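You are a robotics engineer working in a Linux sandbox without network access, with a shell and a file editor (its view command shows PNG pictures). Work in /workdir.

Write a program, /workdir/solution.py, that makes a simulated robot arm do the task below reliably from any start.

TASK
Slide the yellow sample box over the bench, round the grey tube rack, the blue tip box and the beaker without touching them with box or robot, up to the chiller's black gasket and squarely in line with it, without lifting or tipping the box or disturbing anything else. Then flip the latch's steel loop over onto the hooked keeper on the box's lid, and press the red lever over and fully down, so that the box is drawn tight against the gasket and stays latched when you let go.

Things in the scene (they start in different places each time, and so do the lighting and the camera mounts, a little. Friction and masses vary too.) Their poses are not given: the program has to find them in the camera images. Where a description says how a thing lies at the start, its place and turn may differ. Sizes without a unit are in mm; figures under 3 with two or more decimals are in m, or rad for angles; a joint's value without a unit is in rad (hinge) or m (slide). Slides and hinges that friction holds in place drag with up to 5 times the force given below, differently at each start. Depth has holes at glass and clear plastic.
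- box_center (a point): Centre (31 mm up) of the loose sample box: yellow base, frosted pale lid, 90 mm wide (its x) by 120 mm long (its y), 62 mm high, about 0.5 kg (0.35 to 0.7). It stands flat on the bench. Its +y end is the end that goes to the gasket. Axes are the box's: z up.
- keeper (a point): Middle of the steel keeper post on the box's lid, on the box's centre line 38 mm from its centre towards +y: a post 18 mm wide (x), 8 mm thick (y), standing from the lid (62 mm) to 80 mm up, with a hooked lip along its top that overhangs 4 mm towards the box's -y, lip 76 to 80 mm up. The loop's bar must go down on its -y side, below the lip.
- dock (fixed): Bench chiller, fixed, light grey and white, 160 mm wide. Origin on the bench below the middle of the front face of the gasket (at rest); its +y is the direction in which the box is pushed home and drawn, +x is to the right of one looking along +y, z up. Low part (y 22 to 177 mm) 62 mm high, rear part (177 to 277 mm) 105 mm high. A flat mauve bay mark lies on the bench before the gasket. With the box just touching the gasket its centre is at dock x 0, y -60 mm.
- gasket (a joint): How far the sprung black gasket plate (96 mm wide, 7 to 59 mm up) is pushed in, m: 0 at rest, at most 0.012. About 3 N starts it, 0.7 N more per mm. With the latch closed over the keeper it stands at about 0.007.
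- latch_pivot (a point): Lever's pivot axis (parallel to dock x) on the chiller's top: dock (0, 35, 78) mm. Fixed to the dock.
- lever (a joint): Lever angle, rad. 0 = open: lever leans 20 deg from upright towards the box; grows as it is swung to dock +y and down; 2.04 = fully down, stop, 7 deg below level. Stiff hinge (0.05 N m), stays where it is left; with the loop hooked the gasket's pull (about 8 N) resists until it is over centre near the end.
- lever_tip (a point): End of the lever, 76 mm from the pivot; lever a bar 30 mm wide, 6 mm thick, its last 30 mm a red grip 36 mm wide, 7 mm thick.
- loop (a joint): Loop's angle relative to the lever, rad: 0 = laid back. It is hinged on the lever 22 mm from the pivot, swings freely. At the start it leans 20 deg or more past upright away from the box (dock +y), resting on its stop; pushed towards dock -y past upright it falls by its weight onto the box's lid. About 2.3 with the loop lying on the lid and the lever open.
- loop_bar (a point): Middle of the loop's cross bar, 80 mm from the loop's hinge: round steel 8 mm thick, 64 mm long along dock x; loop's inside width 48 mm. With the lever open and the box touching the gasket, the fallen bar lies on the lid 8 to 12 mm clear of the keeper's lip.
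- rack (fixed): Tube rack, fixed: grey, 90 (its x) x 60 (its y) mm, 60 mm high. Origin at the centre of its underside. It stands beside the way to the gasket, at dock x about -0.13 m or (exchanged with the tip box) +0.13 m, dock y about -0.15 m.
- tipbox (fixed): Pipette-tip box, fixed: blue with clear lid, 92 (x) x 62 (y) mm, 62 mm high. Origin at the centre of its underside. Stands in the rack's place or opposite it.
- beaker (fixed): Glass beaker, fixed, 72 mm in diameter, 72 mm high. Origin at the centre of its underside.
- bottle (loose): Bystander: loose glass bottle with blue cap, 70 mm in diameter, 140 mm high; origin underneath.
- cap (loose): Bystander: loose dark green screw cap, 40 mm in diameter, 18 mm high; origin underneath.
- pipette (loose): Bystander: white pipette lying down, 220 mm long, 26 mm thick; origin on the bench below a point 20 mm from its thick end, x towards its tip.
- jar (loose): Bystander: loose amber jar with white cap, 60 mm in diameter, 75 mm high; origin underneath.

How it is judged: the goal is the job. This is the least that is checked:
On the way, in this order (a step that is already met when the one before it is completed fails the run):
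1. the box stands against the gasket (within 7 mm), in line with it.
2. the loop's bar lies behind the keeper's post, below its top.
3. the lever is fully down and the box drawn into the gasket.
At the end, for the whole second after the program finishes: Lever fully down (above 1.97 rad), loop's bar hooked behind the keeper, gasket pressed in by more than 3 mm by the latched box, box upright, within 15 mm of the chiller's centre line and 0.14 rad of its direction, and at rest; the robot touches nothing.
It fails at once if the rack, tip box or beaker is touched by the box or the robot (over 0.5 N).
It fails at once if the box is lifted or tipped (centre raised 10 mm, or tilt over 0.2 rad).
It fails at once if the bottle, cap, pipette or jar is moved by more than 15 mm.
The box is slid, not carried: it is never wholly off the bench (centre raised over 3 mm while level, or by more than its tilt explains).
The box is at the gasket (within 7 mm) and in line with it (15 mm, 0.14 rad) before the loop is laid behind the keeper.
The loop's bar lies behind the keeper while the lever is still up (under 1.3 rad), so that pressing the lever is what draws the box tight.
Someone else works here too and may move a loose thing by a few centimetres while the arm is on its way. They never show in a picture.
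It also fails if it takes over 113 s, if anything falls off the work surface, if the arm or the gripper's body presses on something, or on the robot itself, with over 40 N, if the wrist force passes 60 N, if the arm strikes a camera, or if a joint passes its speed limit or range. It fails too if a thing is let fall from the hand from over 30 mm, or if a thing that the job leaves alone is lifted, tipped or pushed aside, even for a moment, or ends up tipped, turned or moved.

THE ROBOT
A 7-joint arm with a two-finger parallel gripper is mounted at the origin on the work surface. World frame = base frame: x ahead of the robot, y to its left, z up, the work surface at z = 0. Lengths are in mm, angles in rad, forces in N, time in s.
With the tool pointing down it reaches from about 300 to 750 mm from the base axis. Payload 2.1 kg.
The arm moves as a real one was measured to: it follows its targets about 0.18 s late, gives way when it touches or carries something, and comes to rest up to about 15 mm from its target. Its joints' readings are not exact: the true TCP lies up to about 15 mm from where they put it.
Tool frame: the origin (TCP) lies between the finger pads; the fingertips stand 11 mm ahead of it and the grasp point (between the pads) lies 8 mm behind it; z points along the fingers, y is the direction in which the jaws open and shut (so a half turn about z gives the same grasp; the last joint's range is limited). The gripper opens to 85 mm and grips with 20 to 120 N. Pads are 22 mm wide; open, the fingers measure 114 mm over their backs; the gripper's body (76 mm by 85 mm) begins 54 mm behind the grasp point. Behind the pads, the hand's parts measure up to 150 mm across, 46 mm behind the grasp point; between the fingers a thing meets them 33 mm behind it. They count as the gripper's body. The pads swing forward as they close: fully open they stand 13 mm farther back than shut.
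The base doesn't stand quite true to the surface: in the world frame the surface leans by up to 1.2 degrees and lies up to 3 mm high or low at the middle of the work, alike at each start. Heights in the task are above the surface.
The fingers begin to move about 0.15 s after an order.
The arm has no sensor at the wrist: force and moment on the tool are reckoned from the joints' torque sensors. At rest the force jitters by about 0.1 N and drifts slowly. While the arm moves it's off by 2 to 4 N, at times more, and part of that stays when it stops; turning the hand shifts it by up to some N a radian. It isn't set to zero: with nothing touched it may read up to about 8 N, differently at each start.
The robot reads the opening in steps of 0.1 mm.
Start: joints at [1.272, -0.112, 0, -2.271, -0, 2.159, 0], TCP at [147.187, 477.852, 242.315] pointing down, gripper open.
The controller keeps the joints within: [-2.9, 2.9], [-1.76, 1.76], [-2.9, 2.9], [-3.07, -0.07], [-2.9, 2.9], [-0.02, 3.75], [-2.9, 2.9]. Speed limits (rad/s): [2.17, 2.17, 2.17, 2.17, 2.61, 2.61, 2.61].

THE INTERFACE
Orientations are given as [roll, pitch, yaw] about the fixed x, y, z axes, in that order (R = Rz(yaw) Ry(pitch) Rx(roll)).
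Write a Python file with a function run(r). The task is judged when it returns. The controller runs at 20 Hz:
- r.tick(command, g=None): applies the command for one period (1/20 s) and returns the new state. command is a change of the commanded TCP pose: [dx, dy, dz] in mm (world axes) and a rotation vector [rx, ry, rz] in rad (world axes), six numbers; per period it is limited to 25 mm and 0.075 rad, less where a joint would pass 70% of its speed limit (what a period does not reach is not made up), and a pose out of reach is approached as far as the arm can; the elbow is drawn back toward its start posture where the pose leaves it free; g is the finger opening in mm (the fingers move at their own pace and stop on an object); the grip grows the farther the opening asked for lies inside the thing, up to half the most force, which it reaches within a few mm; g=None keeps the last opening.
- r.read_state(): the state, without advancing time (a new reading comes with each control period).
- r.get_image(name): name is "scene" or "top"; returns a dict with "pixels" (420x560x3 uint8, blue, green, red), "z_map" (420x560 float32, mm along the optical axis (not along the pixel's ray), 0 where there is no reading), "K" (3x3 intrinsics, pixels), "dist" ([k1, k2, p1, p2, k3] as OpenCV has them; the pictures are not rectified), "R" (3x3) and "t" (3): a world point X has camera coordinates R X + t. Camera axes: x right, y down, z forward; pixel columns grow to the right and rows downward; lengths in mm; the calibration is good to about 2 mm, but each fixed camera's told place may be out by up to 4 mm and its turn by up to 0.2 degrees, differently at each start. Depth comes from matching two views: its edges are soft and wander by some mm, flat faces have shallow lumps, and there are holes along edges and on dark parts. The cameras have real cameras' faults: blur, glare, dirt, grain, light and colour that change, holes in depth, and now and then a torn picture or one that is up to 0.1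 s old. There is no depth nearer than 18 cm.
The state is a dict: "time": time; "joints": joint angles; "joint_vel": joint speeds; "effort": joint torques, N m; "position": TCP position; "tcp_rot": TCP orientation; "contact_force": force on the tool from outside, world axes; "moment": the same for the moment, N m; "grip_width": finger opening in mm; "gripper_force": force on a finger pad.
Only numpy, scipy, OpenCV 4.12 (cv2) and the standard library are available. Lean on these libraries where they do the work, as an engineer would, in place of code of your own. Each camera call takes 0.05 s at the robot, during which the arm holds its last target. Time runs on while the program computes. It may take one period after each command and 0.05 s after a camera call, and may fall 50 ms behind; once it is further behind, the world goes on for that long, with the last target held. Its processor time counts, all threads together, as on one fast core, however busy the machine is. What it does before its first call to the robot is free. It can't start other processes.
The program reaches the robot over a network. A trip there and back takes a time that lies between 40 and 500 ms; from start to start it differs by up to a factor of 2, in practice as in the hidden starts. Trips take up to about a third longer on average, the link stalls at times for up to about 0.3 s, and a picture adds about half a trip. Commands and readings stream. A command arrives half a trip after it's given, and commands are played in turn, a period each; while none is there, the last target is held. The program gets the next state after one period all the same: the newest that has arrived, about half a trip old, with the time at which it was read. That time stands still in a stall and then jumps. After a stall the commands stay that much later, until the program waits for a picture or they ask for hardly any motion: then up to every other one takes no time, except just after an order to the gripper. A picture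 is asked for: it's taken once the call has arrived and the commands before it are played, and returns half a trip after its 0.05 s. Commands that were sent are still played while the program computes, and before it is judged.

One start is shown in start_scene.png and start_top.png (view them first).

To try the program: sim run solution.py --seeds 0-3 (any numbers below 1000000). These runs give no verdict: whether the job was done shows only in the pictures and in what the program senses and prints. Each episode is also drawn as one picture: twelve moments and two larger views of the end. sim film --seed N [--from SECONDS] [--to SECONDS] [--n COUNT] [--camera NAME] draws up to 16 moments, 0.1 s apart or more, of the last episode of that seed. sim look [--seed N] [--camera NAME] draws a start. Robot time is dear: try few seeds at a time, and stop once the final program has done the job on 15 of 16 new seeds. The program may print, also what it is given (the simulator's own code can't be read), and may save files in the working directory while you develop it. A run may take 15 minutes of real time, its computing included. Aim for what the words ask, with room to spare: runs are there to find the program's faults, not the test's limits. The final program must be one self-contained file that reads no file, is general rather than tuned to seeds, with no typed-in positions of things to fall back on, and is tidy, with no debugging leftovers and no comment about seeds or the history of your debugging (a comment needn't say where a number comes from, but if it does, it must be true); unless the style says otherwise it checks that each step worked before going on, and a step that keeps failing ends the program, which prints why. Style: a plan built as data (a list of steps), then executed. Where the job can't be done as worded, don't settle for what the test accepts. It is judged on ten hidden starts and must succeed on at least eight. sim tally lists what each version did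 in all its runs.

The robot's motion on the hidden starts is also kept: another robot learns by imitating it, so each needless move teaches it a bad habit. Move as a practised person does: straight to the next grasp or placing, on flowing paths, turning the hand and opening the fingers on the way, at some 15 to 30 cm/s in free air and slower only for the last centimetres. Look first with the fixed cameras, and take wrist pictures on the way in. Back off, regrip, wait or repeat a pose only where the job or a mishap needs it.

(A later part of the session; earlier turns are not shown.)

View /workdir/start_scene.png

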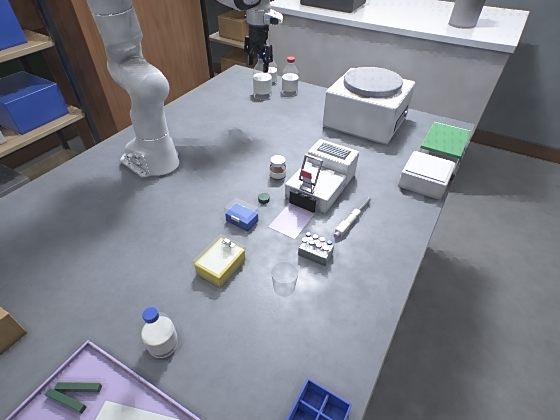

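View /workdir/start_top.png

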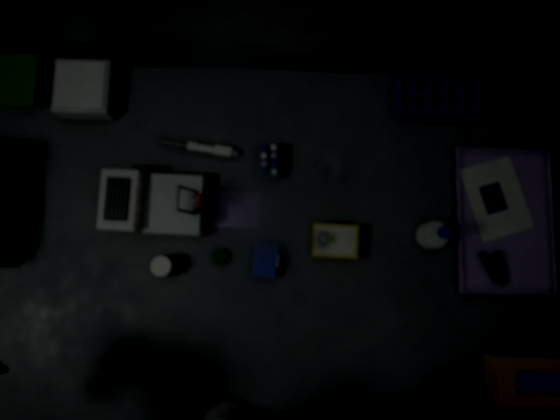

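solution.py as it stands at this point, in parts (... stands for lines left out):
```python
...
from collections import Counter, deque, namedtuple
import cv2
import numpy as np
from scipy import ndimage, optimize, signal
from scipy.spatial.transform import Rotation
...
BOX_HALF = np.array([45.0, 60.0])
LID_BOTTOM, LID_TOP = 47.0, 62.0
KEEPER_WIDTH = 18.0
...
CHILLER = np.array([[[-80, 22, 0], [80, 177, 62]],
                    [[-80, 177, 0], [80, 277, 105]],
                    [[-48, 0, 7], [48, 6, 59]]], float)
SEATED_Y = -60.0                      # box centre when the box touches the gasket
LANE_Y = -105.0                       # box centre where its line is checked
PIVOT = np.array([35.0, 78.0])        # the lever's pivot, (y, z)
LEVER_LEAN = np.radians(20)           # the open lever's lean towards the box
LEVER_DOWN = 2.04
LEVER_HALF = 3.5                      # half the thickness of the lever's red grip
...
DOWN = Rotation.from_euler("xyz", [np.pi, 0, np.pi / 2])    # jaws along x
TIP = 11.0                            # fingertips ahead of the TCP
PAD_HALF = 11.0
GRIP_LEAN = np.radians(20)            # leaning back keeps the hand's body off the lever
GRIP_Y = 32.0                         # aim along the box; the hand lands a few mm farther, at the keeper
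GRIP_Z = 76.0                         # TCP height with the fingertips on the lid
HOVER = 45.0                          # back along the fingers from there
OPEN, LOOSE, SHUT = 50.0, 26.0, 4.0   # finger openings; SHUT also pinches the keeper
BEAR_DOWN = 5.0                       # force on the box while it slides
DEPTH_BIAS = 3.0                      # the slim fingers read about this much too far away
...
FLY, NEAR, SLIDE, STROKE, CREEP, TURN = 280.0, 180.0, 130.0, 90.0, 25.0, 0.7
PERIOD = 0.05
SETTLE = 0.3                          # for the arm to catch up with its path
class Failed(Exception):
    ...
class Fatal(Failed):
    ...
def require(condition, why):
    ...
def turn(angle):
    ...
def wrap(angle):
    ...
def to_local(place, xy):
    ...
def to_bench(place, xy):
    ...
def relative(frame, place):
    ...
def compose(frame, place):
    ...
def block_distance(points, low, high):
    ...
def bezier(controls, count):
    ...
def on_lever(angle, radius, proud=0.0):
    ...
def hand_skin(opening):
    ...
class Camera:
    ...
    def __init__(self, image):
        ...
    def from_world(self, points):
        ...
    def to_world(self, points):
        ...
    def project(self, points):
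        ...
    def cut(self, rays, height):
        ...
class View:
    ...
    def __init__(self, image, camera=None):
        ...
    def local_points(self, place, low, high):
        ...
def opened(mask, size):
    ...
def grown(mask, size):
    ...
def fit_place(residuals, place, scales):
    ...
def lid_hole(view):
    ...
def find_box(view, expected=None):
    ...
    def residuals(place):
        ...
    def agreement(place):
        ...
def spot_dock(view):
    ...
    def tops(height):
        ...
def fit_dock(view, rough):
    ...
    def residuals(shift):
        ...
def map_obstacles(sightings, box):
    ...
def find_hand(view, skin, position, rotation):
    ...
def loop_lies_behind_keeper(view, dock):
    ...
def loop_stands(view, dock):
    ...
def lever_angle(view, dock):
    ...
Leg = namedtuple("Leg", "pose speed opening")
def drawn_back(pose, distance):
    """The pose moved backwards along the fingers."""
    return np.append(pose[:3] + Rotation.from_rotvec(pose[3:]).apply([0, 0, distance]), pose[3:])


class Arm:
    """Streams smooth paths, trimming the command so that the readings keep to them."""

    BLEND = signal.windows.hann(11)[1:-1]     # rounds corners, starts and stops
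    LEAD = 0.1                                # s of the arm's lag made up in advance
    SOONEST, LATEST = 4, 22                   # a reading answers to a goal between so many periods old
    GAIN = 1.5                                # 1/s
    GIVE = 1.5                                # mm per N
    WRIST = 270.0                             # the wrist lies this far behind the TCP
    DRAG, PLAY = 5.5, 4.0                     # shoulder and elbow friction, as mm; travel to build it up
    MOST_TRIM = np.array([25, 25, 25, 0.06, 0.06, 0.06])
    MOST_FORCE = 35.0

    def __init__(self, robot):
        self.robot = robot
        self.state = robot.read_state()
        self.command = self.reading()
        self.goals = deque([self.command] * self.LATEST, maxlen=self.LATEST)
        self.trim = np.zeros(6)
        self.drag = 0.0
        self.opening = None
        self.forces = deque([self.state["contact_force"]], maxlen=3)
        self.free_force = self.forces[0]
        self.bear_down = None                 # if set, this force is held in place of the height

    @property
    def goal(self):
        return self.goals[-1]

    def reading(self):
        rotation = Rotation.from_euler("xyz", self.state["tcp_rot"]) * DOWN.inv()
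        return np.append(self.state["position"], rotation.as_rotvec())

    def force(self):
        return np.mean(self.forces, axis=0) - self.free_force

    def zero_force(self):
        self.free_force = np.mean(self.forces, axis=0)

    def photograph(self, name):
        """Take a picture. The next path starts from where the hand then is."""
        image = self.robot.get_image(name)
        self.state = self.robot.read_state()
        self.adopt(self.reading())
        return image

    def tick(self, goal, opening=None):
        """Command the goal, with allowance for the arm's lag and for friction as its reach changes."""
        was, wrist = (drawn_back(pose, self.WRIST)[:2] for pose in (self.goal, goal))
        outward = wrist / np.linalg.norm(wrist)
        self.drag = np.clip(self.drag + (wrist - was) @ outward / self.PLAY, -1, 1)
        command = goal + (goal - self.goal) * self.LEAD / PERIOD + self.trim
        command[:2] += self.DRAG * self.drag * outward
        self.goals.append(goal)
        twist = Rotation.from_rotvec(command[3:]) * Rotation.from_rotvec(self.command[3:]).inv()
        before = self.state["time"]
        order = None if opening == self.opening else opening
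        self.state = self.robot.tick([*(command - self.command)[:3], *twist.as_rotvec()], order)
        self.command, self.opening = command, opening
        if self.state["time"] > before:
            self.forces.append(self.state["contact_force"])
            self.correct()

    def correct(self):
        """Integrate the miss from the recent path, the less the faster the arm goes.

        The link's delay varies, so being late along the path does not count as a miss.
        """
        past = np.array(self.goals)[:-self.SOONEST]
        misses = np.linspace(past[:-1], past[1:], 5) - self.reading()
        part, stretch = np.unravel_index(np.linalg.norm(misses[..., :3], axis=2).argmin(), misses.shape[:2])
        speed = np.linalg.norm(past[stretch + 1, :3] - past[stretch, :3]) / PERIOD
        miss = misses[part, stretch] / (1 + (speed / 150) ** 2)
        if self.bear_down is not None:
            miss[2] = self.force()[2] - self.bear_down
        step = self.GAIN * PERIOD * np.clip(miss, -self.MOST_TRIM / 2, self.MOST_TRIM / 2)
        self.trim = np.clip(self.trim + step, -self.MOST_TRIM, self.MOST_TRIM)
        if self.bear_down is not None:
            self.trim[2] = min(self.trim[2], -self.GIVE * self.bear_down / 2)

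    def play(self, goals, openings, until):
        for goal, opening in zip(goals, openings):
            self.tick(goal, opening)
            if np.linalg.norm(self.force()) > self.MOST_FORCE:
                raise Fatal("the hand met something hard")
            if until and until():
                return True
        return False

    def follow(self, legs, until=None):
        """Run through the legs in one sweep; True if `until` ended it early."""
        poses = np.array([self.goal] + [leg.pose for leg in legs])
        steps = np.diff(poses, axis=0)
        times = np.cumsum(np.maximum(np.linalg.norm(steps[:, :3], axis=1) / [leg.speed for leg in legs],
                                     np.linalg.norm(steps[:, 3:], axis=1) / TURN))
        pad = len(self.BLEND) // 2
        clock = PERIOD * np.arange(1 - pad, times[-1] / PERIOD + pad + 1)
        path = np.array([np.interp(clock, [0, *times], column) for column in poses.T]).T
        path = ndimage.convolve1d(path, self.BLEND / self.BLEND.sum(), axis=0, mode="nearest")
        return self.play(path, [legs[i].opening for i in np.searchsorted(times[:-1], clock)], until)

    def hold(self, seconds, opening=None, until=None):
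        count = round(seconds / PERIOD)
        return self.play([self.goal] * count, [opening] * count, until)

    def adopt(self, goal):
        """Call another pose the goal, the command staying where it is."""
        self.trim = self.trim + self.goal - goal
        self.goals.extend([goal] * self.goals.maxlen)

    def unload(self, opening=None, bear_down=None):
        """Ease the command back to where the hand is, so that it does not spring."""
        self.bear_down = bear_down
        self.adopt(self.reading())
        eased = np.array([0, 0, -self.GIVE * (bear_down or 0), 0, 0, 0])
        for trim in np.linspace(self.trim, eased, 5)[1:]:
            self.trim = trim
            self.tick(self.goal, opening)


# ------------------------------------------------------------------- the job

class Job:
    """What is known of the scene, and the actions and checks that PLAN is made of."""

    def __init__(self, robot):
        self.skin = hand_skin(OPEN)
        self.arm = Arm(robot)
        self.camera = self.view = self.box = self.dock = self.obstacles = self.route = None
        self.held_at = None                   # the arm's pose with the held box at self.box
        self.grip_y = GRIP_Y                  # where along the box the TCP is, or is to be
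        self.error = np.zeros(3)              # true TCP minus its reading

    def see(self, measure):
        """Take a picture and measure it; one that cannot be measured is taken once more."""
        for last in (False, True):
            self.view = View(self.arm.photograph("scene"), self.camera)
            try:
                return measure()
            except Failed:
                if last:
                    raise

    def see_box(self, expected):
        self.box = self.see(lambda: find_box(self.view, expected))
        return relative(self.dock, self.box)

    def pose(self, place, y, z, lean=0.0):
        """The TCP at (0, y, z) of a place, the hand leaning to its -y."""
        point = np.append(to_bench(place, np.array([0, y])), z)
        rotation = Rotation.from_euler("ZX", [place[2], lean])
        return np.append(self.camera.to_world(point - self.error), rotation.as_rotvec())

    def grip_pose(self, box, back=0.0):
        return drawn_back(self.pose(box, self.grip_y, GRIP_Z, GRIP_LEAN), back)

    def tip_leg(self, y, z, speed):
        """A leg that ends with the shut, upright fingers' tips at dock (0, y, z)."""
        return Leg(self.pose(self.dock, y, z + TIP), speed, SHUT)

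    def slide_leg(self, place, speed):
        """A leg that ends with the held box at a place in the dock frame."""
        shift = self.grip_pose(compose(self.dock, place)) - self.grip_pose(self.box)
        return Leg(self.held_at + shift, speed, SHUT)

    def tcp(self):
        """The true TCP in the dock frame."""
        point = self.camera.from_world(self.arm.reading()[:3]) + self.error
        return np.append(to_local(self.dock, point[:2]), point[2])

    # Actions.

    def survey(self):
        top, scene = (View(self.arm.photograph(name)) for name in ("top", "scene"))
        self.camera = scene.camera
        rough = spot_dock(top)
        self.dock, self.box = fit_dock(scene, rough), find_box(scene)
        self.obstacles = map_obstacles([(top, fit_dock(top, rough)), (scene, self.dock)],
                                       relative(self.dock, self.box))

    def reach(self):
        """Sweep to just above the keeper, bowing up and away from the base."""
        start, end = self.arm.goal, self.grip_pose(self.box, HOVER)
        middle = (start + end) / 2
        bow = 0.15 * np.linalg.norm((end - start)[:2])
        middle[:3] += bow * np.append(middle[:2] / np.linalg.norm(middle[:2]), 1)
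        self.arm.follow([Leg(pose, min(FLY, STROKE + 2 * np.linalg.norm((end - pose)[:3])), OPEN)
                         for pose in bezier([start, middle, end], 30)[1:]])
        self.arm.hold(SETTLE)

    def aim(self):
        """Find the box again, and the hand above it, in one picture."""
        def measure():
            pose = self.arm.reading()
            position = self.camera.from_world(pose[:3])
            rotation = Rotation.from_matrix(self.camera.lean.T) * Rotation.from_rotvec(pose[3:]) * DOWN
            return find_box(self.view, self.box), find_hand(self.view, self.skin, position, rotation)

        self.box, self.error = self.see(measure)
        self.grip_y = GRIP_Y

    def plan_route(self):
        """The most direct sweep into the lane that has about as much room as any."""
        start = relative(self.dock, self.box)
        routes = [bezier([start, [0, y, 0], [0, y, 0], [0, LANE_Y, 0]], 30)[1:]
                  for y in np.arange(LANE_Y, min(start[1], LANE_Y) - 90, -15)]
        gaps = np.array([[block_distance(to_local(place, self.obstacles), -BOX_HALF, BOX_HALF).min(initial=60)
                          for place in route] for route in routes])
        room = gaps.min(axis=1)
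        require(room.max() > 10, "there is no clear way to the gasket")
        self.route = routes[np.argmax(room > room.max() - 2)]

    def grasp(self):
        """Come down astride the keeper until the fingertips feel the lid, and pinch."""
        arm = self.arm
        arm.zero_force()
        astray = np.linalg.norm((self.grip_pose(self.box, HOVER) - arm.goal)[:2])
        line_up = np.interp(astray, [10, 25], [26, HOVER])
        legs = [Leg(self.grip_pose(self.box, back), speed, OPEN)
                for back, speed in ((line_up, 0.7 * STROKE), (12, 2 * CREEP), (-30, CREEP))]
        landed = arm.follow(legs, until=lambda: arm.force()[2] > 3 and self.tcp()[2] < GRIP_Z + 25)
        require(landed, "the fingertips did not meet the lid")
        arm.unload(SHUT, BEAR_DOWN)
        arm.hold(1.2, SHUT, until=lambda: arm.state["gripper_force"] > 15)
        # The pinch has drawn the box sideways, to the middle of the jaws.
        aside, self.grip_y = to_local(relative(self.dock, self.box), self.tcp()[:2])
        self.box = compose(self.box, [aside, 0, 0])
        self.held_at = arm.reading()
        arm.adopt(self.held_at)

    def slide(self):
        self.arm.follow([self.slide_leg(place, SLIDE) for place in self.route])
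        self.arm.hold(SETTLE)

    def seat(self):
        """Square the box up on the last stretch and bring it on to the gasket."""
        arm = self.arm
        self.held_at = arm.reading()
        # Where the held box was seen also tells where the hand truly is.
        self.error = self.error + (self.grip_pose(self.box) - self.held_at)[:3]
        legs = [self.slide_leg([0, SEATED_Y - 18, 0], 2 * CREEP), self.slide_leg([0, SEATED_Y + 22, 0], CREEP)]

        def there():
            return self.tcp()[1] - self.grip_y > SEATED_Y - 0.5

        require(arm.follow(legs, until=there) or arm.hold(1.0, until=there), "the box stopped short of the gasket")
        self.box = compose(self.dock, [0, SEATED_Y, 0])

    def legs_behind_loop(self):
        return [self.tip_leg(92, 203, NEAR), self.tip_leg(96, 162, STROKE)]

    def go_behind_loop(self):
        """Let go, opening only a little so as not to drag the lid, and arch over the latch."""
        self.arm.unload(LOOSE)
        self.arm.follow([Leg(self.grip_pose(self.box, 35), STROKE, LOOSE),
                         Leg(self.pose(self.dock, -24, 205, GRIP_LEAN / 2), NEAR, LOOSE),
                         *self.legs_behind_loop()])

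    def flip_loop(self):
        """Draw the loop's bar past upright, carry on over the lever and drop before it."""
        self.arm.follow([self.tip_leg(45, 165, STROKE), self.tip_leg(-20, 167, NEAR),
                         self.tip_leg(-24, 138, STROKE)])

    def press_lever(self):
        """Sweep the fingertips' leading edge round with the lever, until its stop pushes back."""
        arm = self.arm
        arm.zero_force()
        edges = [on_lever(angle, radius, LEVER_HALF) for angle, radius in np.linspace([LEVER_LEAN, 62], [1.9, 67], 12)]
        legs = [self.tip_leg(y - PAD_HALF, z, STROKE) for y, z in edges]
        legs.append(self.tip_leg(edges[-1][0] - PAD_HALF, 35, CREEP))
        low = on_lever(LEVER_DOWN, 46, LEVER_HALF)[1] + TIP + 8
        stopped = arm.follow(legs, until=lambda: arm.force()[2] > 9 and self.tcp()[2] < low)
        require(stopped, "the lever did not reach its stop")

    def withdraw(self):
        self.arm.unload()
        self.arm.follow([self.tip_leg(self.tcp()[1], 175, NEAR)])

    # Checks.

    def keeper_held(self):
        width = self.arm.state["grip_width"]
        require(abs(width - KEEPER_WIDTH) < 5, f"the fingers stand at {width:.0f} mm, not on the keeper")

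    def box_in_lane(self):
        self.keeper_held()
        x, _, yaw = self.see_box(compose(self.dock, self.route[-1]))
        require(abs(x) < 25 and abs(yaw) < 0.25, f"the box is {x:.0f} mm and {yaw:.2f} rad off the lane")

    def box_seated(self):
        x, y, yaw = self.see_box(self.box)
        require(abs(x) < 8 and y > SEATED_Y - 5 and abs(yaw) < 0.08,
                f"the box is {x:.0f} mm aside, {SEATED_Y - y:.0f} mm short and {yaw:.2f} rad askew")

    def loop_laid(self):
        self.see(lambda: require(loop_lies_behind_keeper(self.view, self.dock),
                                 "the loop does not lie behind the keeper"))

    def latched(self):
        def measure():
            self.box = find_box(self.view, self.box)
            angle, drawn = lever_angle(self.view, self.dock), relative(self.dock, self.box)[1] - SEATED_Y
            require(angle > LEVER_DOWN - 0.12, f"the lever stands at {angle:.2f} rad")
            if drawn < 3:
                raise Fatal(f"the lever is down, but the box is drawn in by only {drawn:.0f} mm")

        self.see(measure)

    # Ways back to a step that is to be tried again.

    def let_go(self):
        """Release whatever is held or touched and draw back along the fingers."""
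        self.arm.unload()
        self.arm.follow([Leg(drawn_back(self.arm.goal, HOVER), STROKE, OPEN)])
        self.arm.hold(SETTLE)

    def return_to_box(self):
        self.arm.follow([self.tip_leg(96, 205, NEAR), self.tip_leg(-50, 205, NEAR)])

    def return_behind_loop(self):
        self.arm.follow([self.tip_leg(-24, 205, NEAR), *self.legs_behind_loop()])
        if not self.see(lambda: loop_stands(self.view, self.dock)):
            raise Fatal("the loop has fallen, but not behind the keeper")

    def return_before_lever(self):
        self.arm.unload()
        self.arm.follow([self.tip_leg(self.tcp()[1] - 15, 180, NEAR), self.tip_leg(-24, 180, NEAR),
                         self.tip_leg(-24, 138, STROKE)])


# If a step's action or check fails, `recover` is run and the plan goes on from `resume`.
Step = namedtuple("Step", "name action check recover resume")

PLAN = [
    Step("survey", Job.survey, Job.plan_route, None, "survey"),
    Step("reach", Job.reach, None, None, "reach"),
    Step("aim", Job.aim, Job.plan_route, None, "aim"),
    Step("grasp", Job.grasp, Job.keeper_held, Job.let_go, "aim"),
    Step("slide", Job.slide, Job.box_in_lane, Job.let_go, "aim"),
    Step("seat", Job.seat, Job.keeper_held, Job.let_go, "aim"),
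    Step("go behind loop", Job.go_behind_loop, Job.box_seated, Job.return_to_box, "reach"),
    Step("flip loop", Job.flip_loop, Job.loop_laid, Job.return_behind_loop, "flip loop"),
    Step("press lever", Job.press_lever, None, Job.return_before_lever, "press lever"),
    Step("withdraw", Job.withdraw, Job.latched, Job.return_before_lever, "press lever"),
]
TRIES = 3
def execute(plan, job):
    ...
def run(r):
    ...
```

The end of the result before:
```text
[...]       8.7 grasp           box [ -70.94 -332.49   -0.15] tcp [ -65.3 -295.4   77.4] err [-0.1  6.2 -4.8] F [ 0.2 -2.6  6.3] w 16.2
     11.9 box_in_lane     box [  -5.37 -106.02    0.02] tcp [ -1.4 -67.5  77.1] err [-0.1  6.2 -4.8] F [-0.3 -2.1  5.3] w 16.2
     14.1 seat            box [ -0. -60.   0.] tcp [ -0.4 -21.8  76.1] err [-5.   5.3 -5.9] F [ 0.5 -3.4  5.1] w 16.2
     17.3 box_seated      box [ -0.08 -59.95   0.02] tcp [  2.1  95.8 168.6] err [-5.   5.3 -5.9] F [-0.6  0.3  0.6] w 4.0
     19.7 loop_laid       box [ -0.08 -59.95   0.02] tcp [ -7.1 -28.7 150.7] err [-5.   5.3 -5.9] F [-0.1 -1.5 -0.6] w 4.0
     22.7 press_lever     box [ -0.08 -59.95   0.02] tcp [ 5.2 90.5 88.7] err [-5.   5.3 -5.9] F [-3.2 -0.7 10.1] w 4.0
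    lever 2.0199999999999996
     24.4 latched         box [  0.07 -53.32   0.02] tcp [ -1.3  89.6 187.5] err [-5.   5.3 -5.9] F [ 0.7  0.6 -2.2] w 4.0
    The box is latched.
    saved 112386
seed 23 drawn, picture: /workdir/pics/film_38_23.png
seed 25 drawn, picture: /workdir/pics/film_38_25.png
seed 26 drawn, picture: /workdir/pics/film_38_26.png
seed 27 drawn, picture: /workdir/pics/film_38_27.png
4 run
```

```bash
cd /workdir; python3 - <<'E'
s=open('solution.py').read()
s=s.replace('''        require(landed, "the fingertips did not meet the lid")
''','''        require(landed and self.tcp()[2] < GRIP_Z + 10, "the fingertips did not land on the lid")
''').replace("if drawn < 3:","if drawn < 2.5:")
open('solution.py','w').write(s)
E
cat > audit.py <<'E'
from solution import *
import pickle,sys
np.set_printoptions(precision=1,suppress=True,linewidth=200)
for f in sys.argv[1:]:
    D=pickle.load(open(f,'rb'));P=D['pics'];top,sc=View(P[0]['image']),View(P[1]['image']);cam=sc.camera;k=D['dock'];L=D['log']
    b0=find_box(sc);obs=map_obstacles([(top,fit_dock(top,spot_dock(top))),(sc,k)],relative(k,b0))
    e=L[-1]['err'];tag=np.array([l['tag'] for l in L])
    T=np.array([cam.from_world(l['position'])+e for l in L]);T[:,:2]=to_local(k,T[:,:2])
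    yaw=np.array([wrap(l['tcp_rot'][2]-np.pi/2-k[2]) for l in L]);F=np.array([l['contact_force']-l['f0'] for l in L])
    m=np.isin(tag,['slide','seat'])
    room=min(block_distance(to_local(compose(np.r_[t[:2],a],[0,-38,0]),obs),-BOX_HALF,BOX_HALF).min() for t,a in zip(T[m],yaw[m]))
    def gap(mask,y,z): return block_distance(np.array([y,z])-T[mask][:,1:],np.array([-11,-11]),np.array([11,30])).min()
    g=tag=='go_behind_loop';fl=tag=='flip_loop';i=np.where(fl)[0];zc=T[i[np.argmin(abs(T[i,1]-75))],2]-11
    bar=min(gap(g,55,174),gap(g,66,171))-4;lev=min(gap(g,7,150),gap(fl,9,152),gap(fl,16,153))
    last=View(P[-1]['image'],cam);ch=opened((abs(last.height-sc.height)>12)&(np.maximum(last.height,sc.height)<150)&(np.minimum(last.height,sc.height)>-10),4)
    lab,n=ndimage.label(ch);blobs=[]
    for j in range(1,n+1):
        p=to_local(k,sc.points[lab==j][:,:2].mean(0))
        if block_distance(to_local(relative(k,b0),p),-BOX_HALF,BOX_HALF)>60 and not(abs(p[0])<90 and -140<p[1]<200): blobs.append(p.round())
    print(f[9:-4].ljust(7),'room %.0f'%room,'dz %.1f..%.1f'%(T[m,2].min()-T[m,2][0],T[m,2].max()-T[m,2][0]),'Fz %.1f..%.1f'%(F[m,2].min(),F[m,2].max()),'bar %.0f lever %.0f tipz@bar %.0f'%(bar,lev,zc),'pressx %.0f'%abs(T[tag=='press_lever',0]).max(),'changed',blobs)
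E
python3 audit.py data/run_123811.pkl data/run_97536.pkl data/run_114234.pkl data/run_112386.pkl; sim film --seed 27 --from 13.5 --to 23.5 --n 16
```

```text
123811  room 36 dz 0.0..1.1 Fz 0.7..8.4 bar 20 lever 13 tipz@bar 159 pressx 8 changed []
97536   room 32 dz 0.0..1.3 Fz 1.6..8.9 bar 19 lever 12 tipz@bar 160 pressx 3 changed []
114234  room 42 dz -0.0..0.4 Fz 2.2..9.2 bar 17 lever 13 tipz@bar 159 pressx 8 changed []
112386  room 37 dz -0.3..0.0 Fz 2.6..8.0 bar 19 lever 13 tipz@bar 159 pressx 7 changed []
picture: /workdir/pics/part_1_27.png
```

View /workdir/pics/part_1_27.png

```bash
cd /workdir; cat solution.py; awk 'length>110' solution.py
```

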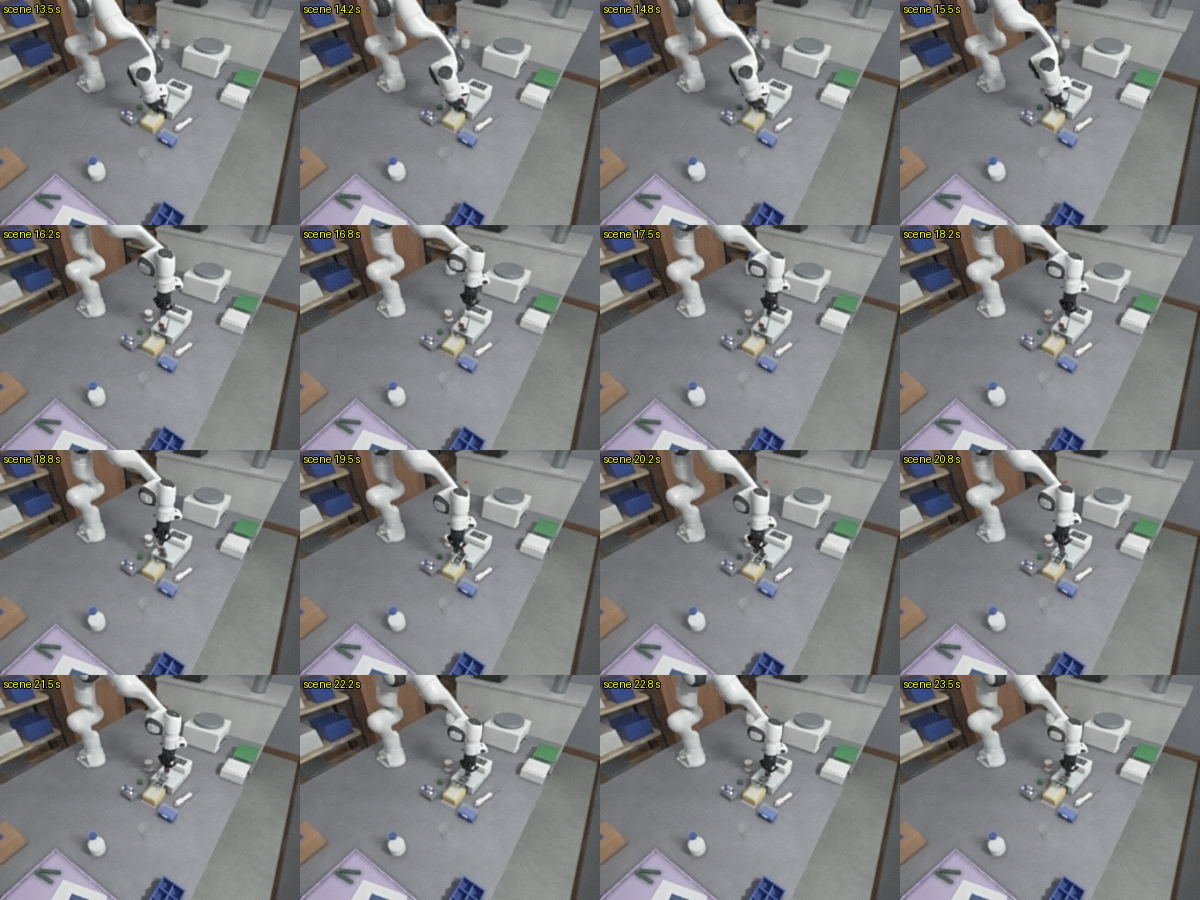

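```text
"""Slide the sample box to the chiller's gasket and latch it there.

The box is wider than the gripper opens, so the hand holds it by its keeper
post and slides it, bearing down lightly so that it stays on the bench. The
shut fingertips then tip the loop over and press the lever down.

Lengths are in mm, angles in rad, forces in N, times in s. A *place* is
(x, y, yaw) on the bench as the scene camera sees it. A *pose* is the TCP's
position and a rotation vector (from DOWN), as the arm's readings give them.
The job itself is the list PLAN near the end of the file.
"""
from collections import Counter, deque, namedtuple

import cv2
import numpy as np
from scipy import ndimage, optimize, signal
from scipy.spatial.transform import Rotation

# The box, in its own frame.
BOX_HALF = np.array([45.0, 60.0])
LID_BOTTOM, LID_TOP = 47.0, 62.0
KEEPER_WIDTH = 18.0

# The chiller, in the dock frame: low part, rear part and gasket as (low, high) corners.
CHILLER = np.array([[[-80, 22, 0], [80, 177, 62]],
                    [[-80, 177, 0], [80, 277, 105]],
                    [[-48, 0, 7], [48, 6, 59]]], float)
SEATED_Y = -60.0                      # box centre when the box touches the gasket
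LANE_Y = -105.0                       # box centre where its line is checked
PIVOT = np.array([35.0, 78.0])        # the lever's pivot, (y, z)
LEVER_LEAN = np.radians(20)           # the open lever's lean towards the box
LEVER_DOWN = 2.04
LEVER_HALF = 3.5                      # half the thickness of the lever's red grip

# The hand.
DOWN = Rotation.from_euler("xyz", [np.pi, 0, np.pi / 2])    # jaws along x
TIP = 11.0                            # fingertips ahead of the TCP
PAD_HALF = 11.0
GRIP_LEAN = np.radians(20)            # leaning back keeps the hand's body off the lever
GRIP_Y = 32.0                         # aim along the box; the hand lands a few mm farther, at the keeper
GRIP_Z = 76.0                         # TCP height with the fingertips on the lid
HOVER = 45.0                          # back along the fingers from there
OPEN, LOOSE, SHUT = 50.0, 26.0, 4.0   # finger openings; SHUT also pinches the keeper
BEAR_DOWN = 5.0                       # force on the box while it slides
DEPTH_BIAS = 3.0                      # the slim fingers read about this much too far away

# Speeds, mm/s and rad/s.
FLY, NEAR, SLIDE, STROKE, CREEP, TURN = 280.0, 180.0, 130.0, 90.0, 25.0, 0.7
PERIOD = 0.05
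SETTLE = 0.3                          # for the arm to catch up with its path


class Failed(Exception):
    """A step did not work; the message says why."""


class Fatal(Failed):
    """A failure that must not be tried again."""


def require(condition, why):
    if not condition:
        raise Failed(why)


# ------------------------------------------------------------------ geometry

def turn(angle):
    return np.array([[np.cos(angle), -np.sin(angle)], [np.sin(angle), np.cos(angle)]])


def wrap(angle):
    return (angle + np.pi) % (2 * np.pi) - np.pi


def to_local(place, xy):
    return (xy - place[:2]) @ turn(place[2])


def to_bench(place, xy):
    return place[:2] + xy @ turn(place[2]).T


def relative(frame, place):
    return np.append(to_local(frame, place[:2]), wrap(place[2] - frame[2]))


def compose(frame, place):
    return np.append(to_bench(frame, np.array(place[:2])), frame[2] + place[2])


def block_distance(points, low, high):
    """Signed distance from points to an axis-aligned block."""
    gap = np.maximum(low - points, points - high)
    return np.linalg.norm(np.maximum(gap, 0), axis=-1) + np.minimum(gap.max(axis=-1), 0)


def bezier(controls, count):
    points = np.array(controls, float)[:, None]
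    t = np.linspace(0, 1, count)[:, None]
    while len(points) > 1:
        points = (1 - t) * points[:-1] + t * points[1:]
    return points[0]


def on_lever(angle, radius, proud=0.0):
    """Dock (y, z) of a point along the lever, `proud` of it on the side that is pressed."""
    return PIVOT + turn(LEVER_LEAN - angle) @ [-proud, radius]


def hand_skin(opening):
    """Points on the surface of the fingers and the gripper's nose, in the tool frame."""
    half = opening / 2
    knuckle, driver = np.array([13.0, -91.0]), np.array([30.5, -97.0])
    swing = np.arccos((half - 5.7) / 57.5)
    joint = knuckle + turn(swing) @ [57.5, 0]
    elbow = driver + turn(swing - 1.0) @ [32, 0]
    back, tip = joint + [18, -6.5], joint[1] + 44.5
    links = [(knuckle, joint, 5, 18), (driver, elbow, 5, 11), (elbow, back, 5, 13),
             (back, joint, 5, 13), (back, (half + 7, tip - 28), 4, 8),
             ((half + 4, tip - 33), (half + 4, tip - 5), 4, 10)]
    grid = np.mgrid[-42:43:1.5, -75:76:1.5, -135:15:1.5].reshape(3, -1).T
    x, yz = abs(grid[:, 0]), np.c_[abs(grid[:, 1]), grid[:, 2]]
    thickness = np.interp(grid[:, 2], [-135, -95], [37, 20])
    solid = (np.hypot(x / thickness, yz[:, 0] / 40) < 1) & (grid[:, 2] < -80)
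    for start, end, radius, half_width in links:
        along = np.subtract(end, start)
        t = np.clip((yz - start) @ along / (along @ along), 0, 1)
        solid |= (np.linalg.norm(yz - start - t[:, None] * along, axis=1) < radius) & (x < half_width)
    solid = solid.reshape(57, 101, 100)
    return grid[(solid & ~ndimage.binary_erosion(solid)).ravel()]


# ---------------------------------------------------------------- perception

class Camera:
    """A fixed camera's rays, in the frame of the bench plane that it sees."""

    def __init__(self, image):
        self.K, self.dist, depth = image["K"], image["dist"], image["z_map"]
        pixels = np.indices(depth.shape[::-1], np.float32).T.reshape(-1, 1, 2)
        flat = cv2.undistortPoints(pixels, self.K, self.dist).reshape(*depth.shape, 2)
        rays = np.dstack([flat, np.ones(depth.shape)]) @ image["R"]
        eye = -image["R"].T @ image["t"]
        points = (eye + rays * depth[..., None])[depth > 0][::7]
        reach = np.hypot(points[:, 0], points[:, 1])
        points = points[(abs(points[:, 2]) < 30) & (reach > 250) & (reach < 800)]
        require(len(points) > 1000, "the bench is not seen")
        design = np.c_[points[:, :2], np.ones(len(points))]
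        level = np.ones(len(points), bool)
        for _ in range(5):
            plane = np.linalg.lstsq(design[level], points[level, 2], rcond=None)[0]
            error = points[:, 2] - design @ plane
            level = abs(error) < 2.5 * error[level].std()
        self.lean = Rotation.from_rotvec([plane[1], -plane[0], 0]).as_matrix()
        self.origin = np.array([0, 0, plane[2]])
        self.rays = rays @ self.lean
        self.eye = self.from_world(eye)
        self.R = image["R"] @ self.lean

    def from_world(self, points):
        return (points - self.origin) @ self.lean

    def to_world(self, points):
        return points @ self.lean.T + self.origin

    def project(self, points):
        """Pixel (column, row) and depth of bench-frame points."""
        local = (np.reshape(points, (-1, 3)) - self.eye) @ self.R.T
        pixels = cv2.projectPoints(local, np.zeros(3), np.zeros(3), self.K, self.dist)[0]
        return pixels.reshape(-1, 2), local[:, 2]

    def cut(self, rays, height):
        """Bench (x, y) at which rays pass the given height."""
        return self.eye[:2] + rays[..., :2] * (height - self.eye[2]) / rays[..., 2:]


class View:
    """One picture. Its holes lie at the camera's own place, far above the bench."""

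    def __init__(self, image, camera=None):
        self.camera = camera or Camera(image)
        self.colour = image["pixels"].astype(np.float32)
        self.depth = image["z_map"]
        self.hole = self.depth == 0
        self.points = self.camera.eye + self.camera.rays * self.depth[..., None]
        self.height = self.points[..., 2]

    def local_points(self, place, low, high):
        points = self.points[(self.height > low) & (self.height < high)]
        return np.c_[to_local(place, points[:, :2]), points[:, 2]]


def opened(mask, size):
    return cv2.morphologyEx(mask.astype(np.uint8), cv2.MORPH_OPEN, np.ones((size, size))) > 0


def grown(mask, size):
    return cv2.dilate(mask.astype(np.uint8), np.ones((size, size))) > 0


def fit_place(residuals, place, scales):
    for scale in scales:
        place = optimize.least_squares(residuals, place, loss="cauchy", f_scale=scale,
                                       x_scale=[1, 1, 0.01], ftol=1e-4, max_nfev=20).x
    return place


def lid_hole(view):
    """The hole that the frosted lid leaves in the depth: the one with most yellow under it."""
    blue, green, red = cv2.split(cv2.blur(view.colour, (3, 3)))
    yellow = (np.minimum(red, green) - blue - abs(red - green)) / (green + 20)
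    yellow -= np.median(yellow[abs(view.height) < 5])
    labels, count = ndimage.label(opened(view.hole, 3))
    walls = (view.height > 8) & (view.height < LID_BOTTOM)
    beside = ndimage.maximum_filter(labels, 11)[walls]
    votes = np.bincount(beside, yellow[walls], count + 1)
    votes[(np.bincount(labels.ravel()) < 250) | (np.arange(count + 1) == 0)] = 0
    require(votes.max() > 8, "the yellow box is not seen")
    return grown(labels == votes.argmax(), 3) & view.hole


def find_box(view, expected=None):
    """Fit the lid's outline to its hole. `expected`, or else the keeper, tells which end is the front."""
    camera, lid = view.camera, lid_hole(view)
    beyond = ~ndimage.binary_fill_holes(lid) & (view.height < LID_BOTTOM + 5)
    edge = []
    for a, b in ((np.s_[1:], np.s_[:-1]), (np.s_[:, 1:], np.s_[:, :-1])):
        crossing = (lid[a] & beyond[b]) | (lid[b] & beyond[a])
        edge.append((camera.rays[a][crossing] + camera.rays[b][crossing]) / 2)
    cuts = np.array([camera.cut(np.vstack(edge), h) for h in np.linspace(LID_BOTTOM, LID_TOP, 5)])
    require(cuts.shape[1] > 60, "the box is hidden")

    def residuals(place):
        return block_distance(to_local(place, cuts), -BOX_HALF, BOX_HALF).min(axis=0)

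    def agreement(place):
        return np.mean(abs(residuals(place)) < 3)

    centre, size, angle = cv2.minAreaRect(cuts[2].astype(np.float32))
    guesses = [np.array([*centre, np.radians(angle + 90 * (size[0] > size[1]))])]
    if expected is not None:
        guesses.append(expected)
    box = max((fit_place(residuals, guess, (8, 1.5)) for guess in guesses), key=agreement)
    require(agreement(box) > 0.6, "the lid's outline does not fit the picture")

    if expected is None:
        steel = view.local_points(box, LID_TOP - 4, LID_TOP + 25)
        steel = steel[(abs(steel[:, :2]) < BOX_HALF - [20, 5]).all(axis=1)]
        require(len(steel) > 3, "the keeper is not seen")
        reverse = np.median(steel[:, 1]) < 0
    else:
        reverse = np.cos(box[2] - expected[2]) < 0
    return np.append(box[:2], wrap(box[2] + np.pi * reverse))


def spot_dock(view):
    """The chiller's rough place, from its two flat tops."""
    def tops(height):
        level = ~opened(abs(view.height - height) > 9, 3)
        labels, count = ndimage.label(opened(level, 7))
        patches = [view.camera.cut(view.camera.rays[labels == i + 1], height) for i in range(count)]
        patches = sorted((p for p in patches if len(p) > 400), key=len, reverse=True)
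        require(patches, "the chiller is not seen")
        return [np.array(cv2.minAreaRect(p.astype(np.float32))[0]) for p in patches]

    low = tops(CHILLER[0, 1, 2])[0]
    rear = min(tops(CHILLER[1, 1, 2]), key=lambda centre: np.linalg.norm(centre - low))
    yaw = np.arctan2(low[0] - rear[0], rear[1] - low[1])
    return np.append(rear - turn(yaw) @ CHILLER[1, :, :2].mean(axis=0), yaw)


def fit_dock(view, rough):
    """Refine the chiller's place on the depth points of its upright faces."""
    points = view.local_points(rough, 12, 95)
    points = points[(points[:, 2] < 52) | ((points[:, 2] > 72) & (points[:, 1] > 150))]

    def residuals(shift):
        moved = np.c_[to_local(shift, points[:, :2]), points[:, 2]]
        return block_distance(moved[:, None], CHILLER[:, 0], CHILLER[:, 1]).min(axis=1)

    points = points[residuals(np.zeros(3)) < 20]
    require(len(points) > 100, "the chiller's sides are not seen")
    shift = fit_place(residuals, np.zeros(3), (6, 3))
    require(np.median(abs(residuals(shift))) < 4, "the chiller's shape does not fit the picture")
    return compose(rough, shift)


def map_obstacles(sightings, box):
    """Dock (x, y) of the outlines of whatever stands before the chiller, the box apart.

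    `sightings` are (view, dock) pairs. A cell is free if a camera sees the bench
    there, but not if it sees it through a ring of holes, which is glass.
    """
    cells = np.mgrid[-300:300:4.0, -560:-40:4.0].transpose(1, 2, 0)
    free = np.zeros(cells.shape[:2], bool)
    for view, dock in sightings:
        bench = (abs(view.height) < 10).astype(np.uint8)
        for ring in cv2.findContours(view.hole.astype(np.uint8), cv2.RETR_LIST, cv2.CHAIN_APPROX_SIMPLE)[0]:
            hull = cv2.convexHull(ring)
            if 300 < cv2.contourArea(hull) < 1500:
                cv2.fillConvexPoly(bench, hull, 0)
        floor = np.dstack([to_bench(dock, cells), np.zeros(free.shape)])
        pixels = view.camera.project(floor)[0].reshape(*free.shape, 2).astype(np.float32)
        free |= cv2.remap(bench, pixels, None, cv2.INTER_NEAREST) > 0
        for height in (0, LID_TOP / 2, LID_TOP):
            sight = to_local(dock, view.camera.cut(floor - view.camera.eye, height))
            free |= block_distance(to_local(box, sight), -BOX_HALF, BOX_HALF) < 6
    taken = opened(ndimage.binary_fill_holes(~free), 5)
    return cells[taken & grown(~taken, 3)]


def find_hand(view, skin, position, rotation):
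    """How far the open hand is seen from the bench position that the arm reports.

    The dark outline gives the shift across the picture, the depth the shift along the view.
    """
    camera, fine, half, search = view.camera, 3, 42, 10
    pixels, depths = camera.project(position + rotation.apply(skin))
    corner = ((pixels.min(axis=0) + pixels.max(axis=0)) / 2).astype(int) - half
    require((corner >= 0).all() and (corner + 2 * half <= view.depth.shape[::-1]).all(),
            "the hand is out of the picture")
    window = np.s_[corner[1]:corner[1] + 2 * half, corner[0]:corner[0] + 2 * half]
    height, hole, light = view.height[window], view.hole[window], view.colour[window].max(axis=2)

    aloft = ~grown(~hole & (height < LID_TOP + 25), 5) & ~opened(hole, 5)
    bench = height < 10
    require(aloft.sum() > 100 and bench.sum() > 100, "the hand is not seen")
    dark, pale = np.percentile(light[aloft], 8), np.median(light[bench])
    evidence = np.clip((0.58 - (light - dark) / max(pale - dark, 10)) / 0.3, -1, 1)
    evidence[~grown(height > LID_TOP, 3)] = -1
    evidence[aloft] = np.maximum(evidence[aloft], 0)
    evidence = cv2.resize(evidence.astype(np.float32), None, fx=fine, fy=fine)

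    outline = np.zeros(evidence.shape, bool)
    cols, rows = np.clip((pixels - corner + 0.5) * fine, 0, len(outline) - 1).astype(int).T
    outline[rows, cols] = True
< truncated lines 338-453 >
...   self.correct()

    def correct(self):
        """Integrate the miss from the recent path, the less the faster the arm goes.

        The link's delay varies, so being late along the path does not count as a miss.
        """
        past = np.array(self.goals)[:-self.SOONEST]
        misses = np.linspace(past[:-1], past[1:], 5) - self.reading()
        part, stretch = np.unravel_index(np.linalg.norm(misses[..., :3], axis=2).argmin(), misses.shape[:2])
        speed = np.linalg.norm(past[stretch + 1, :3] - past[stretch, :3]) / PERIOD
        miss = misses[part, stretch] / (1 + (speed / 150) ** 2)
        if self.bear_down is not None:
            miss[2] = self.force()[2] - self.bear_down
        step = self.GAIN * PERIOD * np.clip(miss, -self.MOST_TRIM / 2, self.MOST_TRIM / 2)
        self.trim = np.clip(self.trim + step, -self.MOST_TRIM, self.MOST_TRIM)
        if self.bear_down is not None:
            self.trim[2] = min(self.trim[2], -self.GIVE * self.bear_down / 2)

    def play(self, goals, openings, until):
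        for goal, opening in zip(goals, openings):
            self.tick(goal, opening)
            if np.linalg.norm(self.force()) > self.MOST_FORCE:
                raise Fatal("the hand met something hard")
            if until and until():
                return True
        return False

    def follow(self, legs, until=None):
        """Run through the legs in one sweep; True if `until` ended it early."""
        poses = np.array([self.goal] + [leg.pose for leg in legs])
        steps = np.diff(poses, axis=0)
        times = np.cumsum(np.maximum(np.linalg.norm(steps[:, :3], axis=1) / [leg.speed for leg in legs],
                                     np.linalg.norm(steps[:, 3:], axis=1) / TURN))
        pad = len(self.BLEND) // 2
        clock = PERIOD * np.arange(1 - pad, times[-1] / PERIOD + pad + 1)
        path = np.array([np.interp(clock, [0, *times], column) for column in poses.T]).T
        path = ndimage.convolve1d(path, self.BLEND / self.BLEND.sum(), axis=0, mode="nearest")
        return self.play(path, [legs[i].opening for i in np.searchsorted(times[:-1], clock)], until)

    def hold(self, seconds, opening=None, until=None):
        count = round(seconds / PERIOD)
        return self.play([self.goal] * count, [opening] * count, until)

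    def adopt(self, goal):
        """Call another pose the goal, the command staying where it is."""
        self.trim = self.trim + self.goal - goal
        self.goals.extend([goal] * self.goals.maxlen)

    def unload(self, opening=None, bear_down=None):
        """Ease the command back to where the hand is, so that it does not spring."""
        self.bear_down = bear_down
        self.adopt(self.reading())
        eased = np.array([0, 0, -self.GIVE * (bear_down or 0), 0, 0, 0])
        for trim in np.linspace(self.trim, eased, 5)[1:]:
            self.trim = trim
            self.tick(self.goal, opening)


# ------------------------------------------------------------------- the job

class Job:
    """What is known of the scene, and the actions and checks that PLAN is made of."""

    def __init__(self, robot):
        self.skin = hand_skin(OPEN)
        self.arm = Arm(robot)
        self.camera = self.view = self.box = self.dock = self.obstacles = self.route = None
        self.held_at = None                   # the arm's pose with the held box at self.box
        self.grip_y = GRIP_Y                  # where along the box the TCP is, or is to be
        self.error = np.zeros(3)              # true TCP minus its reading

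    def see(self, measure):
        """Take a picture and measure it; one that cannot be measured is taken once more."""
        for last in (False, True):
            self.view = View(self.arm.photograph("scene"), self.camera)
            try:
                return measure()
            except Failed:
                if last:
                    raise

    def see_box(self, expected):
        self.box = self.see(lambda: find_box(self.view, expected))
        return relative(self.dock, self.box)

    def pose(self, place, y, z, lean=0.0):
        """The TCP at (0, y, z) of a place, the hand leaning to its -y."""
        point = np.append(to_bench(place, np.array([0, y])), z)
        rotation = Rotation.from_euler("ZX", [place[2], lean])
        return np.append(self.camera.to_world(point - self.error), rotation.as_rotvec())

    def grip_pose(self, box, back=0.0):
        return drawn_back(self.pose(box, self.grip_y, GRIP_Z, GRIP_LEAN), back)

    def tip_leg(self, y, z, speed):
        """A leg that ends with the shut, upright fingers' tips at dock (0, y, z)."""
        return Leg(self.pose(self.dock, y, z + TIP), speed, SHUT)

    def slide_leg(self, place, speed):
        """A leg that ends with the held box at a place in the dock frame."""
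        shift = self.grip_pose(compose(self.dock, place)) - self.grip_pose(self.box)
        return Leg(self.held_at + shift, speed, SHUT)

    def tcp(self):
        """The true TCP in the dock frame."""
        point = self.camera.from_world(self.arm.reading()[:3]) + self.error
        return np.append(to_local(self.dock, point[:2]), point[2])

    # Actions.

    def survey(self):
        top, scene = (View(self.arm.photograph(name)) for name in ("top", "scene"))
        self.camera = scene.camera
        rough = spot_dock(top)
        self.dock, self.box = fit_dock(scene, rough), find_box(scene)
        self.obstacles = map_obstacles([(top, fit_dock(top, rough)), (scene, self.dock)],
                                       relative(self.dock, self.box))

    def reach(self):
        """Sweep to just above the keeper, bowing up and away from the base."""
        start, end = self.arm.goal, self.grip_pose(self.box, HOVER)
        middle = (start + end) / 2
        bow = 0.15 * np.linalg.norm((end - start)[:2])
        middle[:3] += bow * np.append(middle[:2] / np.linalg.norm(middle[:2]), 1)
        self.arm.follow([Leg(pose, min(FLY, STROKE + 2 * np.linalg.norm((end - pose)[:3])), OPEN)
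                         for pose in bezier([start, middle, end], 30)[1:]])
        self.arm.hold(SETTLE)

    def aim(self):
        """Find the box again, and the hand above it, in one picture."""
        def measure():
            pose = self.arm.reading()
            position = self.camera.from_world(pose[:3])
            rotation = Rotation.from_matrix(self.camera.lean.T) * Rotation.from_rotvec(pose[3:]) * DOWN
            return find_box(self.view, self.box), find_hand(self.view, self.skin, position, rotation)

        self.box, self.error = self.see(measure)
        self.grip_y = GRIP_Y

    def plan_route(self):
        """The most direct sweep into the lane that has about as much room as any."""
        start = relative(self.dock, self.box)
        routes = [bezier([start, [0, y, 0], [0, y, 0], [0, LANE_Y, 0]], 30)[1:]
                  for y in np.arange(LANE_Y, min(start[1], LANE_Y) - 90, -15)]
        gaps = np.array([[block_distance(to_local(place, self.obstacles), -BOX_HALF, BOX_HALF).min(initial=60)
                          for place in route] for route in routes])
        room = gaps.min(axis=1)
        require(room.max() > 10, "there is no clear way to the gasket")
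        self.route = routes[np.argmax(room > room.max() - 2)]

    def grasp(self):
        """Come down astride the keeper until the fingertips feel the lid, and pinch."""
        arm = self.arm
        arm.zero_force()
        astray = np.linalg.norm((self.grip_pose(self.box, HOVER) - arm.goal)[:2])
        line_up = np.interp(astray, [10, 25], [26, HOVER])
        legs = [Leg(self.grip_pose(self.box, back), speed, OPEN)
                for back, speed in ((line_up, 0.7 * STROKE), (12, 2 * CREEP), (-30, CREEP))]
        landed = arm.follow(legs, until=lambda: arm.force()[2] > 3 and self.tcp()[2] < GRIP_Z + 25)
        require(landed and self.tcp()[2] < GRIP_Z + 10, "the fingertips did not land on the lid")
        arm.unload(SHUT, BEAR_DOWN)
        arm.hold(1.2, SHUT, until=lambda: arm.state["gripper_force"] > 15)
        # The pinch has drawn the box sideways, to the middle of the jaws.
        aside, self.grip_y = to_local(relative(self.dock, self.box), self.tcp()[:2])
        self.box = compose(self.box, [aside, 0, 0])
        self.held_at = arm.reading()
        arm.adopt(self.held_at)

    def slide(self):
        self.arm.follow([self.slide_leg(place, SLIDE) for place in self.route])
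        self.arm.hold(SETTLE)

    def seat(self):
        """Square the box up on the last stretch and bring it on to the gasket."""
        arm = self.arm
        self.held_at = arm.reading()
        # Where the held box was seen also tells where the hand truly is.
        self.error = self.error + (self.grip_pose(self.box) - self.held_at)[:3]
        legs = [self.slide_leg([0, SEATED_Y - 18, 0], 2 * CREEP), self.slide_leg([0, SEATED_Y + 22, 0], CREEP)]

        def there():
            return self.tcp()[1] - self.grip_y > SEATED_Y - 0.5

        require(arm.follow(legs, until=there) or arm.hold(1.0, until=there), "the box stopped short of the gasket")
        self.box = compose(self.dock, [0, SEATED_Y, 0])

    def legs_behind_loop(self):
        return [self.tip_leg(92, 203, NEAR), self.tip_leg(96, 162, STROKE)]

    def go_behind_loop(self):
        """Let go, opening only a little so as not to drag the lid, and arch over the latch."""
        self.arm.unload(LOOSE)
        self.arm.follow([Leg(self.grip_pose(self.box, 35), STROKE, LOOSE),
                         Leg(self.pose(self.dock, -24, 205, GRIP_LEAN / 2), NEAR, LOOSE),
                         *self.legs_behind_loop()])

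    def flip_loop(self):
        """Draw the loop's bar past upright, carry on over the lever and drop before it."""
        self.arm.follow([self.tip_leg(45, 165, STROKE), self.tip_leg(-20, 167, NEAR),
                         self.tip_leg(-24, 138, STROKE)])

    def press_lever(self):
        """Sweep the fingertips' leading edge round with the lever, until its stop pushes back."""
        arm = self.arm
        arm.zero_force()
        edges = [on_lever(angle, radius, LEVER_HALF) for angle, radius in np.linspace([LEVER_LEAN, 62], [1.9, 67], 12)]
        legs = [self.tip_leg(y - PAD_HALF, z, STROKE) for y, z in edges]
        legs.append(self.tip_leg(edges[-1][0] - PAD_HALF, 35, CREEP))
        low = on_lever(LEVER_DOWN, 46, LEVER_HALF)[1] + TIP + 8
        stopped = arm.follow(legs, until=lambda: arm.force()[2] > 9 and self.tcp()[2] < low)
        require(stopped, "the lever did not reach its stop")

    def withdraw(self):
        self.arm.unload()
        self.arm.follow([self.tip_leg(self.tcp()[1], 175, NEAR)])

    # Checks.

    def keeper_held(self):
        width = self.arm.state["grip_width"]
        require(abs(width - KEEPER_WIDTH) < 5, f"the fingers stand at {width:.0f} mm, not on the keeper")

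    def box_in_lane(self):
        self.keeper_held()
        x, _, yaw = self.see_box(compose(self.dock, self.route[-1]))
        require(abs(x) < 25 and abs(yaw) < 0.25, f"the box is {x:.0f} mm and {yaw:.2f} rad off the lane")

    def box_seated(self):
        x, y, yaw = self.see_box(self.box)
        require(abs(x) < 8 and y > SEATED_Y - 5 and abs(yaw) < 0.08,
                f"the box is {x:.0f} mm aside, {SEATED_Y - y:.0f} mm short and {yaw:.2f} rad askew")

    def loop_laid(self):
        self.see(lambda: require(loop_lies_behind_keeper(self.view, self.dock),
                                 "the loop does not lie behind the keeper"))

    def latched(self):
        def measure():
            self.box = find_box(self.view, self.box)
            angle, drawn = lever_angle(self.view, self.dock), relative(self.dock, self.box)[1] - SEATED_Y
            require(angle > LEVER_DOWN - 0.12, f"the lever stands at {angle:.2f} rad")
            if drawn < 2.5:
                raise Fatal(f"the lever is down, but the box is drawn in by only {drawn:.0f} mm")

        self.see(measure)

    # Ways back to a step that is to be tried again.

    def let_go(self):
        """Release whatever is held or touched and draw back along the fingers."""
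        self.arm.unload()
        self.arm.follow([Leg(drawn_back(self.arm.goal, HOVER), STROKE, OPEN)])
        self.arm.hold(SETTLE)

    def return_to_box(self):
        self.arm.follow([self.tip_leg(96, 205, NEAR), self.tip_leg(-50, 205, NEAR)])

    def return_behind_loop(self):
        self.arm.follow([self.tip_leg(-24, 205, NEAR), *self.legs_behind_loop()])
        if not self.see(lambda: loop_stands(self.view, self.dock)):
            raise Fatal("the loop has fallen, but not behind the keeper")

    def return_before_lever(self):
        self.arm.unload()
        self.arm.follow([self.tip_leg(self.tcp()[1] - 15, 180, NEAR), self.tip_leg(-24, 180, NEAR),
                         self.tip_leg(-24, 138, STROKE)])


# If a step's action or check fails, `recover` is run and the plan goes on from `resume`.
Step = namedtuple("Step", "name action check recover resume")

PLAN = [
    Step("survey", Job.survey, Job.plan_route, None, "survey"),
    Step("reach", Job.reach, None, None, "reach"),
    Step("aim", Job.aim, Job.plan_route, None, "aim"),
    Step("grasp", Job.grasp, Job.keeper_held, Job.let_go, "aim"),
    Step("slide", Job.slide, Job.box_in_lane, Job.let_go, "aim"),
    Step("seat", Job.seat, Job.keeper_held, Job.let_go, "aim"),
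    Step("go behind loop", Job.go_behind_loop, Job.box_seated, Job.return_to_box, "reach"),
    Step("flip loop", Job.flip_loop, Job.loop_laid, Job.return_behind_loop, "flip loop"),
    Step("press lever", Job.press_lever, None, Job.return_before_lever, "press lever"),
    Step("withdraw", Job.withdraw, Job.latched, Job.return_before_lever, "press lever"),
]
TRIES = 3


def execute(plan, job):
    names = [step.name for step in plan]
    failures = Counter()
    index = 0
    while index < len(plan):
        step = plan[index]
        try:
            step.action(job)
            if step.check:
                step.check(job)
            index += 1
        except Failed as why:
            failures[step.name] += 1
            if isinstance(why, Fatal) or failures[step.name] == TRIES:
                raise Fatal(f"{step.name}: {why}") from why
            print(f"{step.name}: {why}; trying again")
            if step.recover:
                step.recover(job)
            index = names.index(step.resume)


def run(r):
    job = Job(r)
    try:
        execute(PLAN, job)
        print("The box is latched.")
    except Failed as why:
        print(f"Giving up: {why}")
        job.arm.unload()
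        job.arm.hold(0.5, OPEN)
        legs = [self.slide_leg([0, SEATED_Y - 18, 0], 2 * CREEP), self.slide_leg([0, SEATED_Y + 22, 0], CREEP)]
        require(arm.follow(legs, until=there) or arm.hold(1.0, until=there), "the box stopped short of the gasket")
        edges = [on_lever(angle, radius, LEVER_HALF) for angle, radius in np.linspace([LEVER_LEAN, 62], [1.9, 67], 12)]
```

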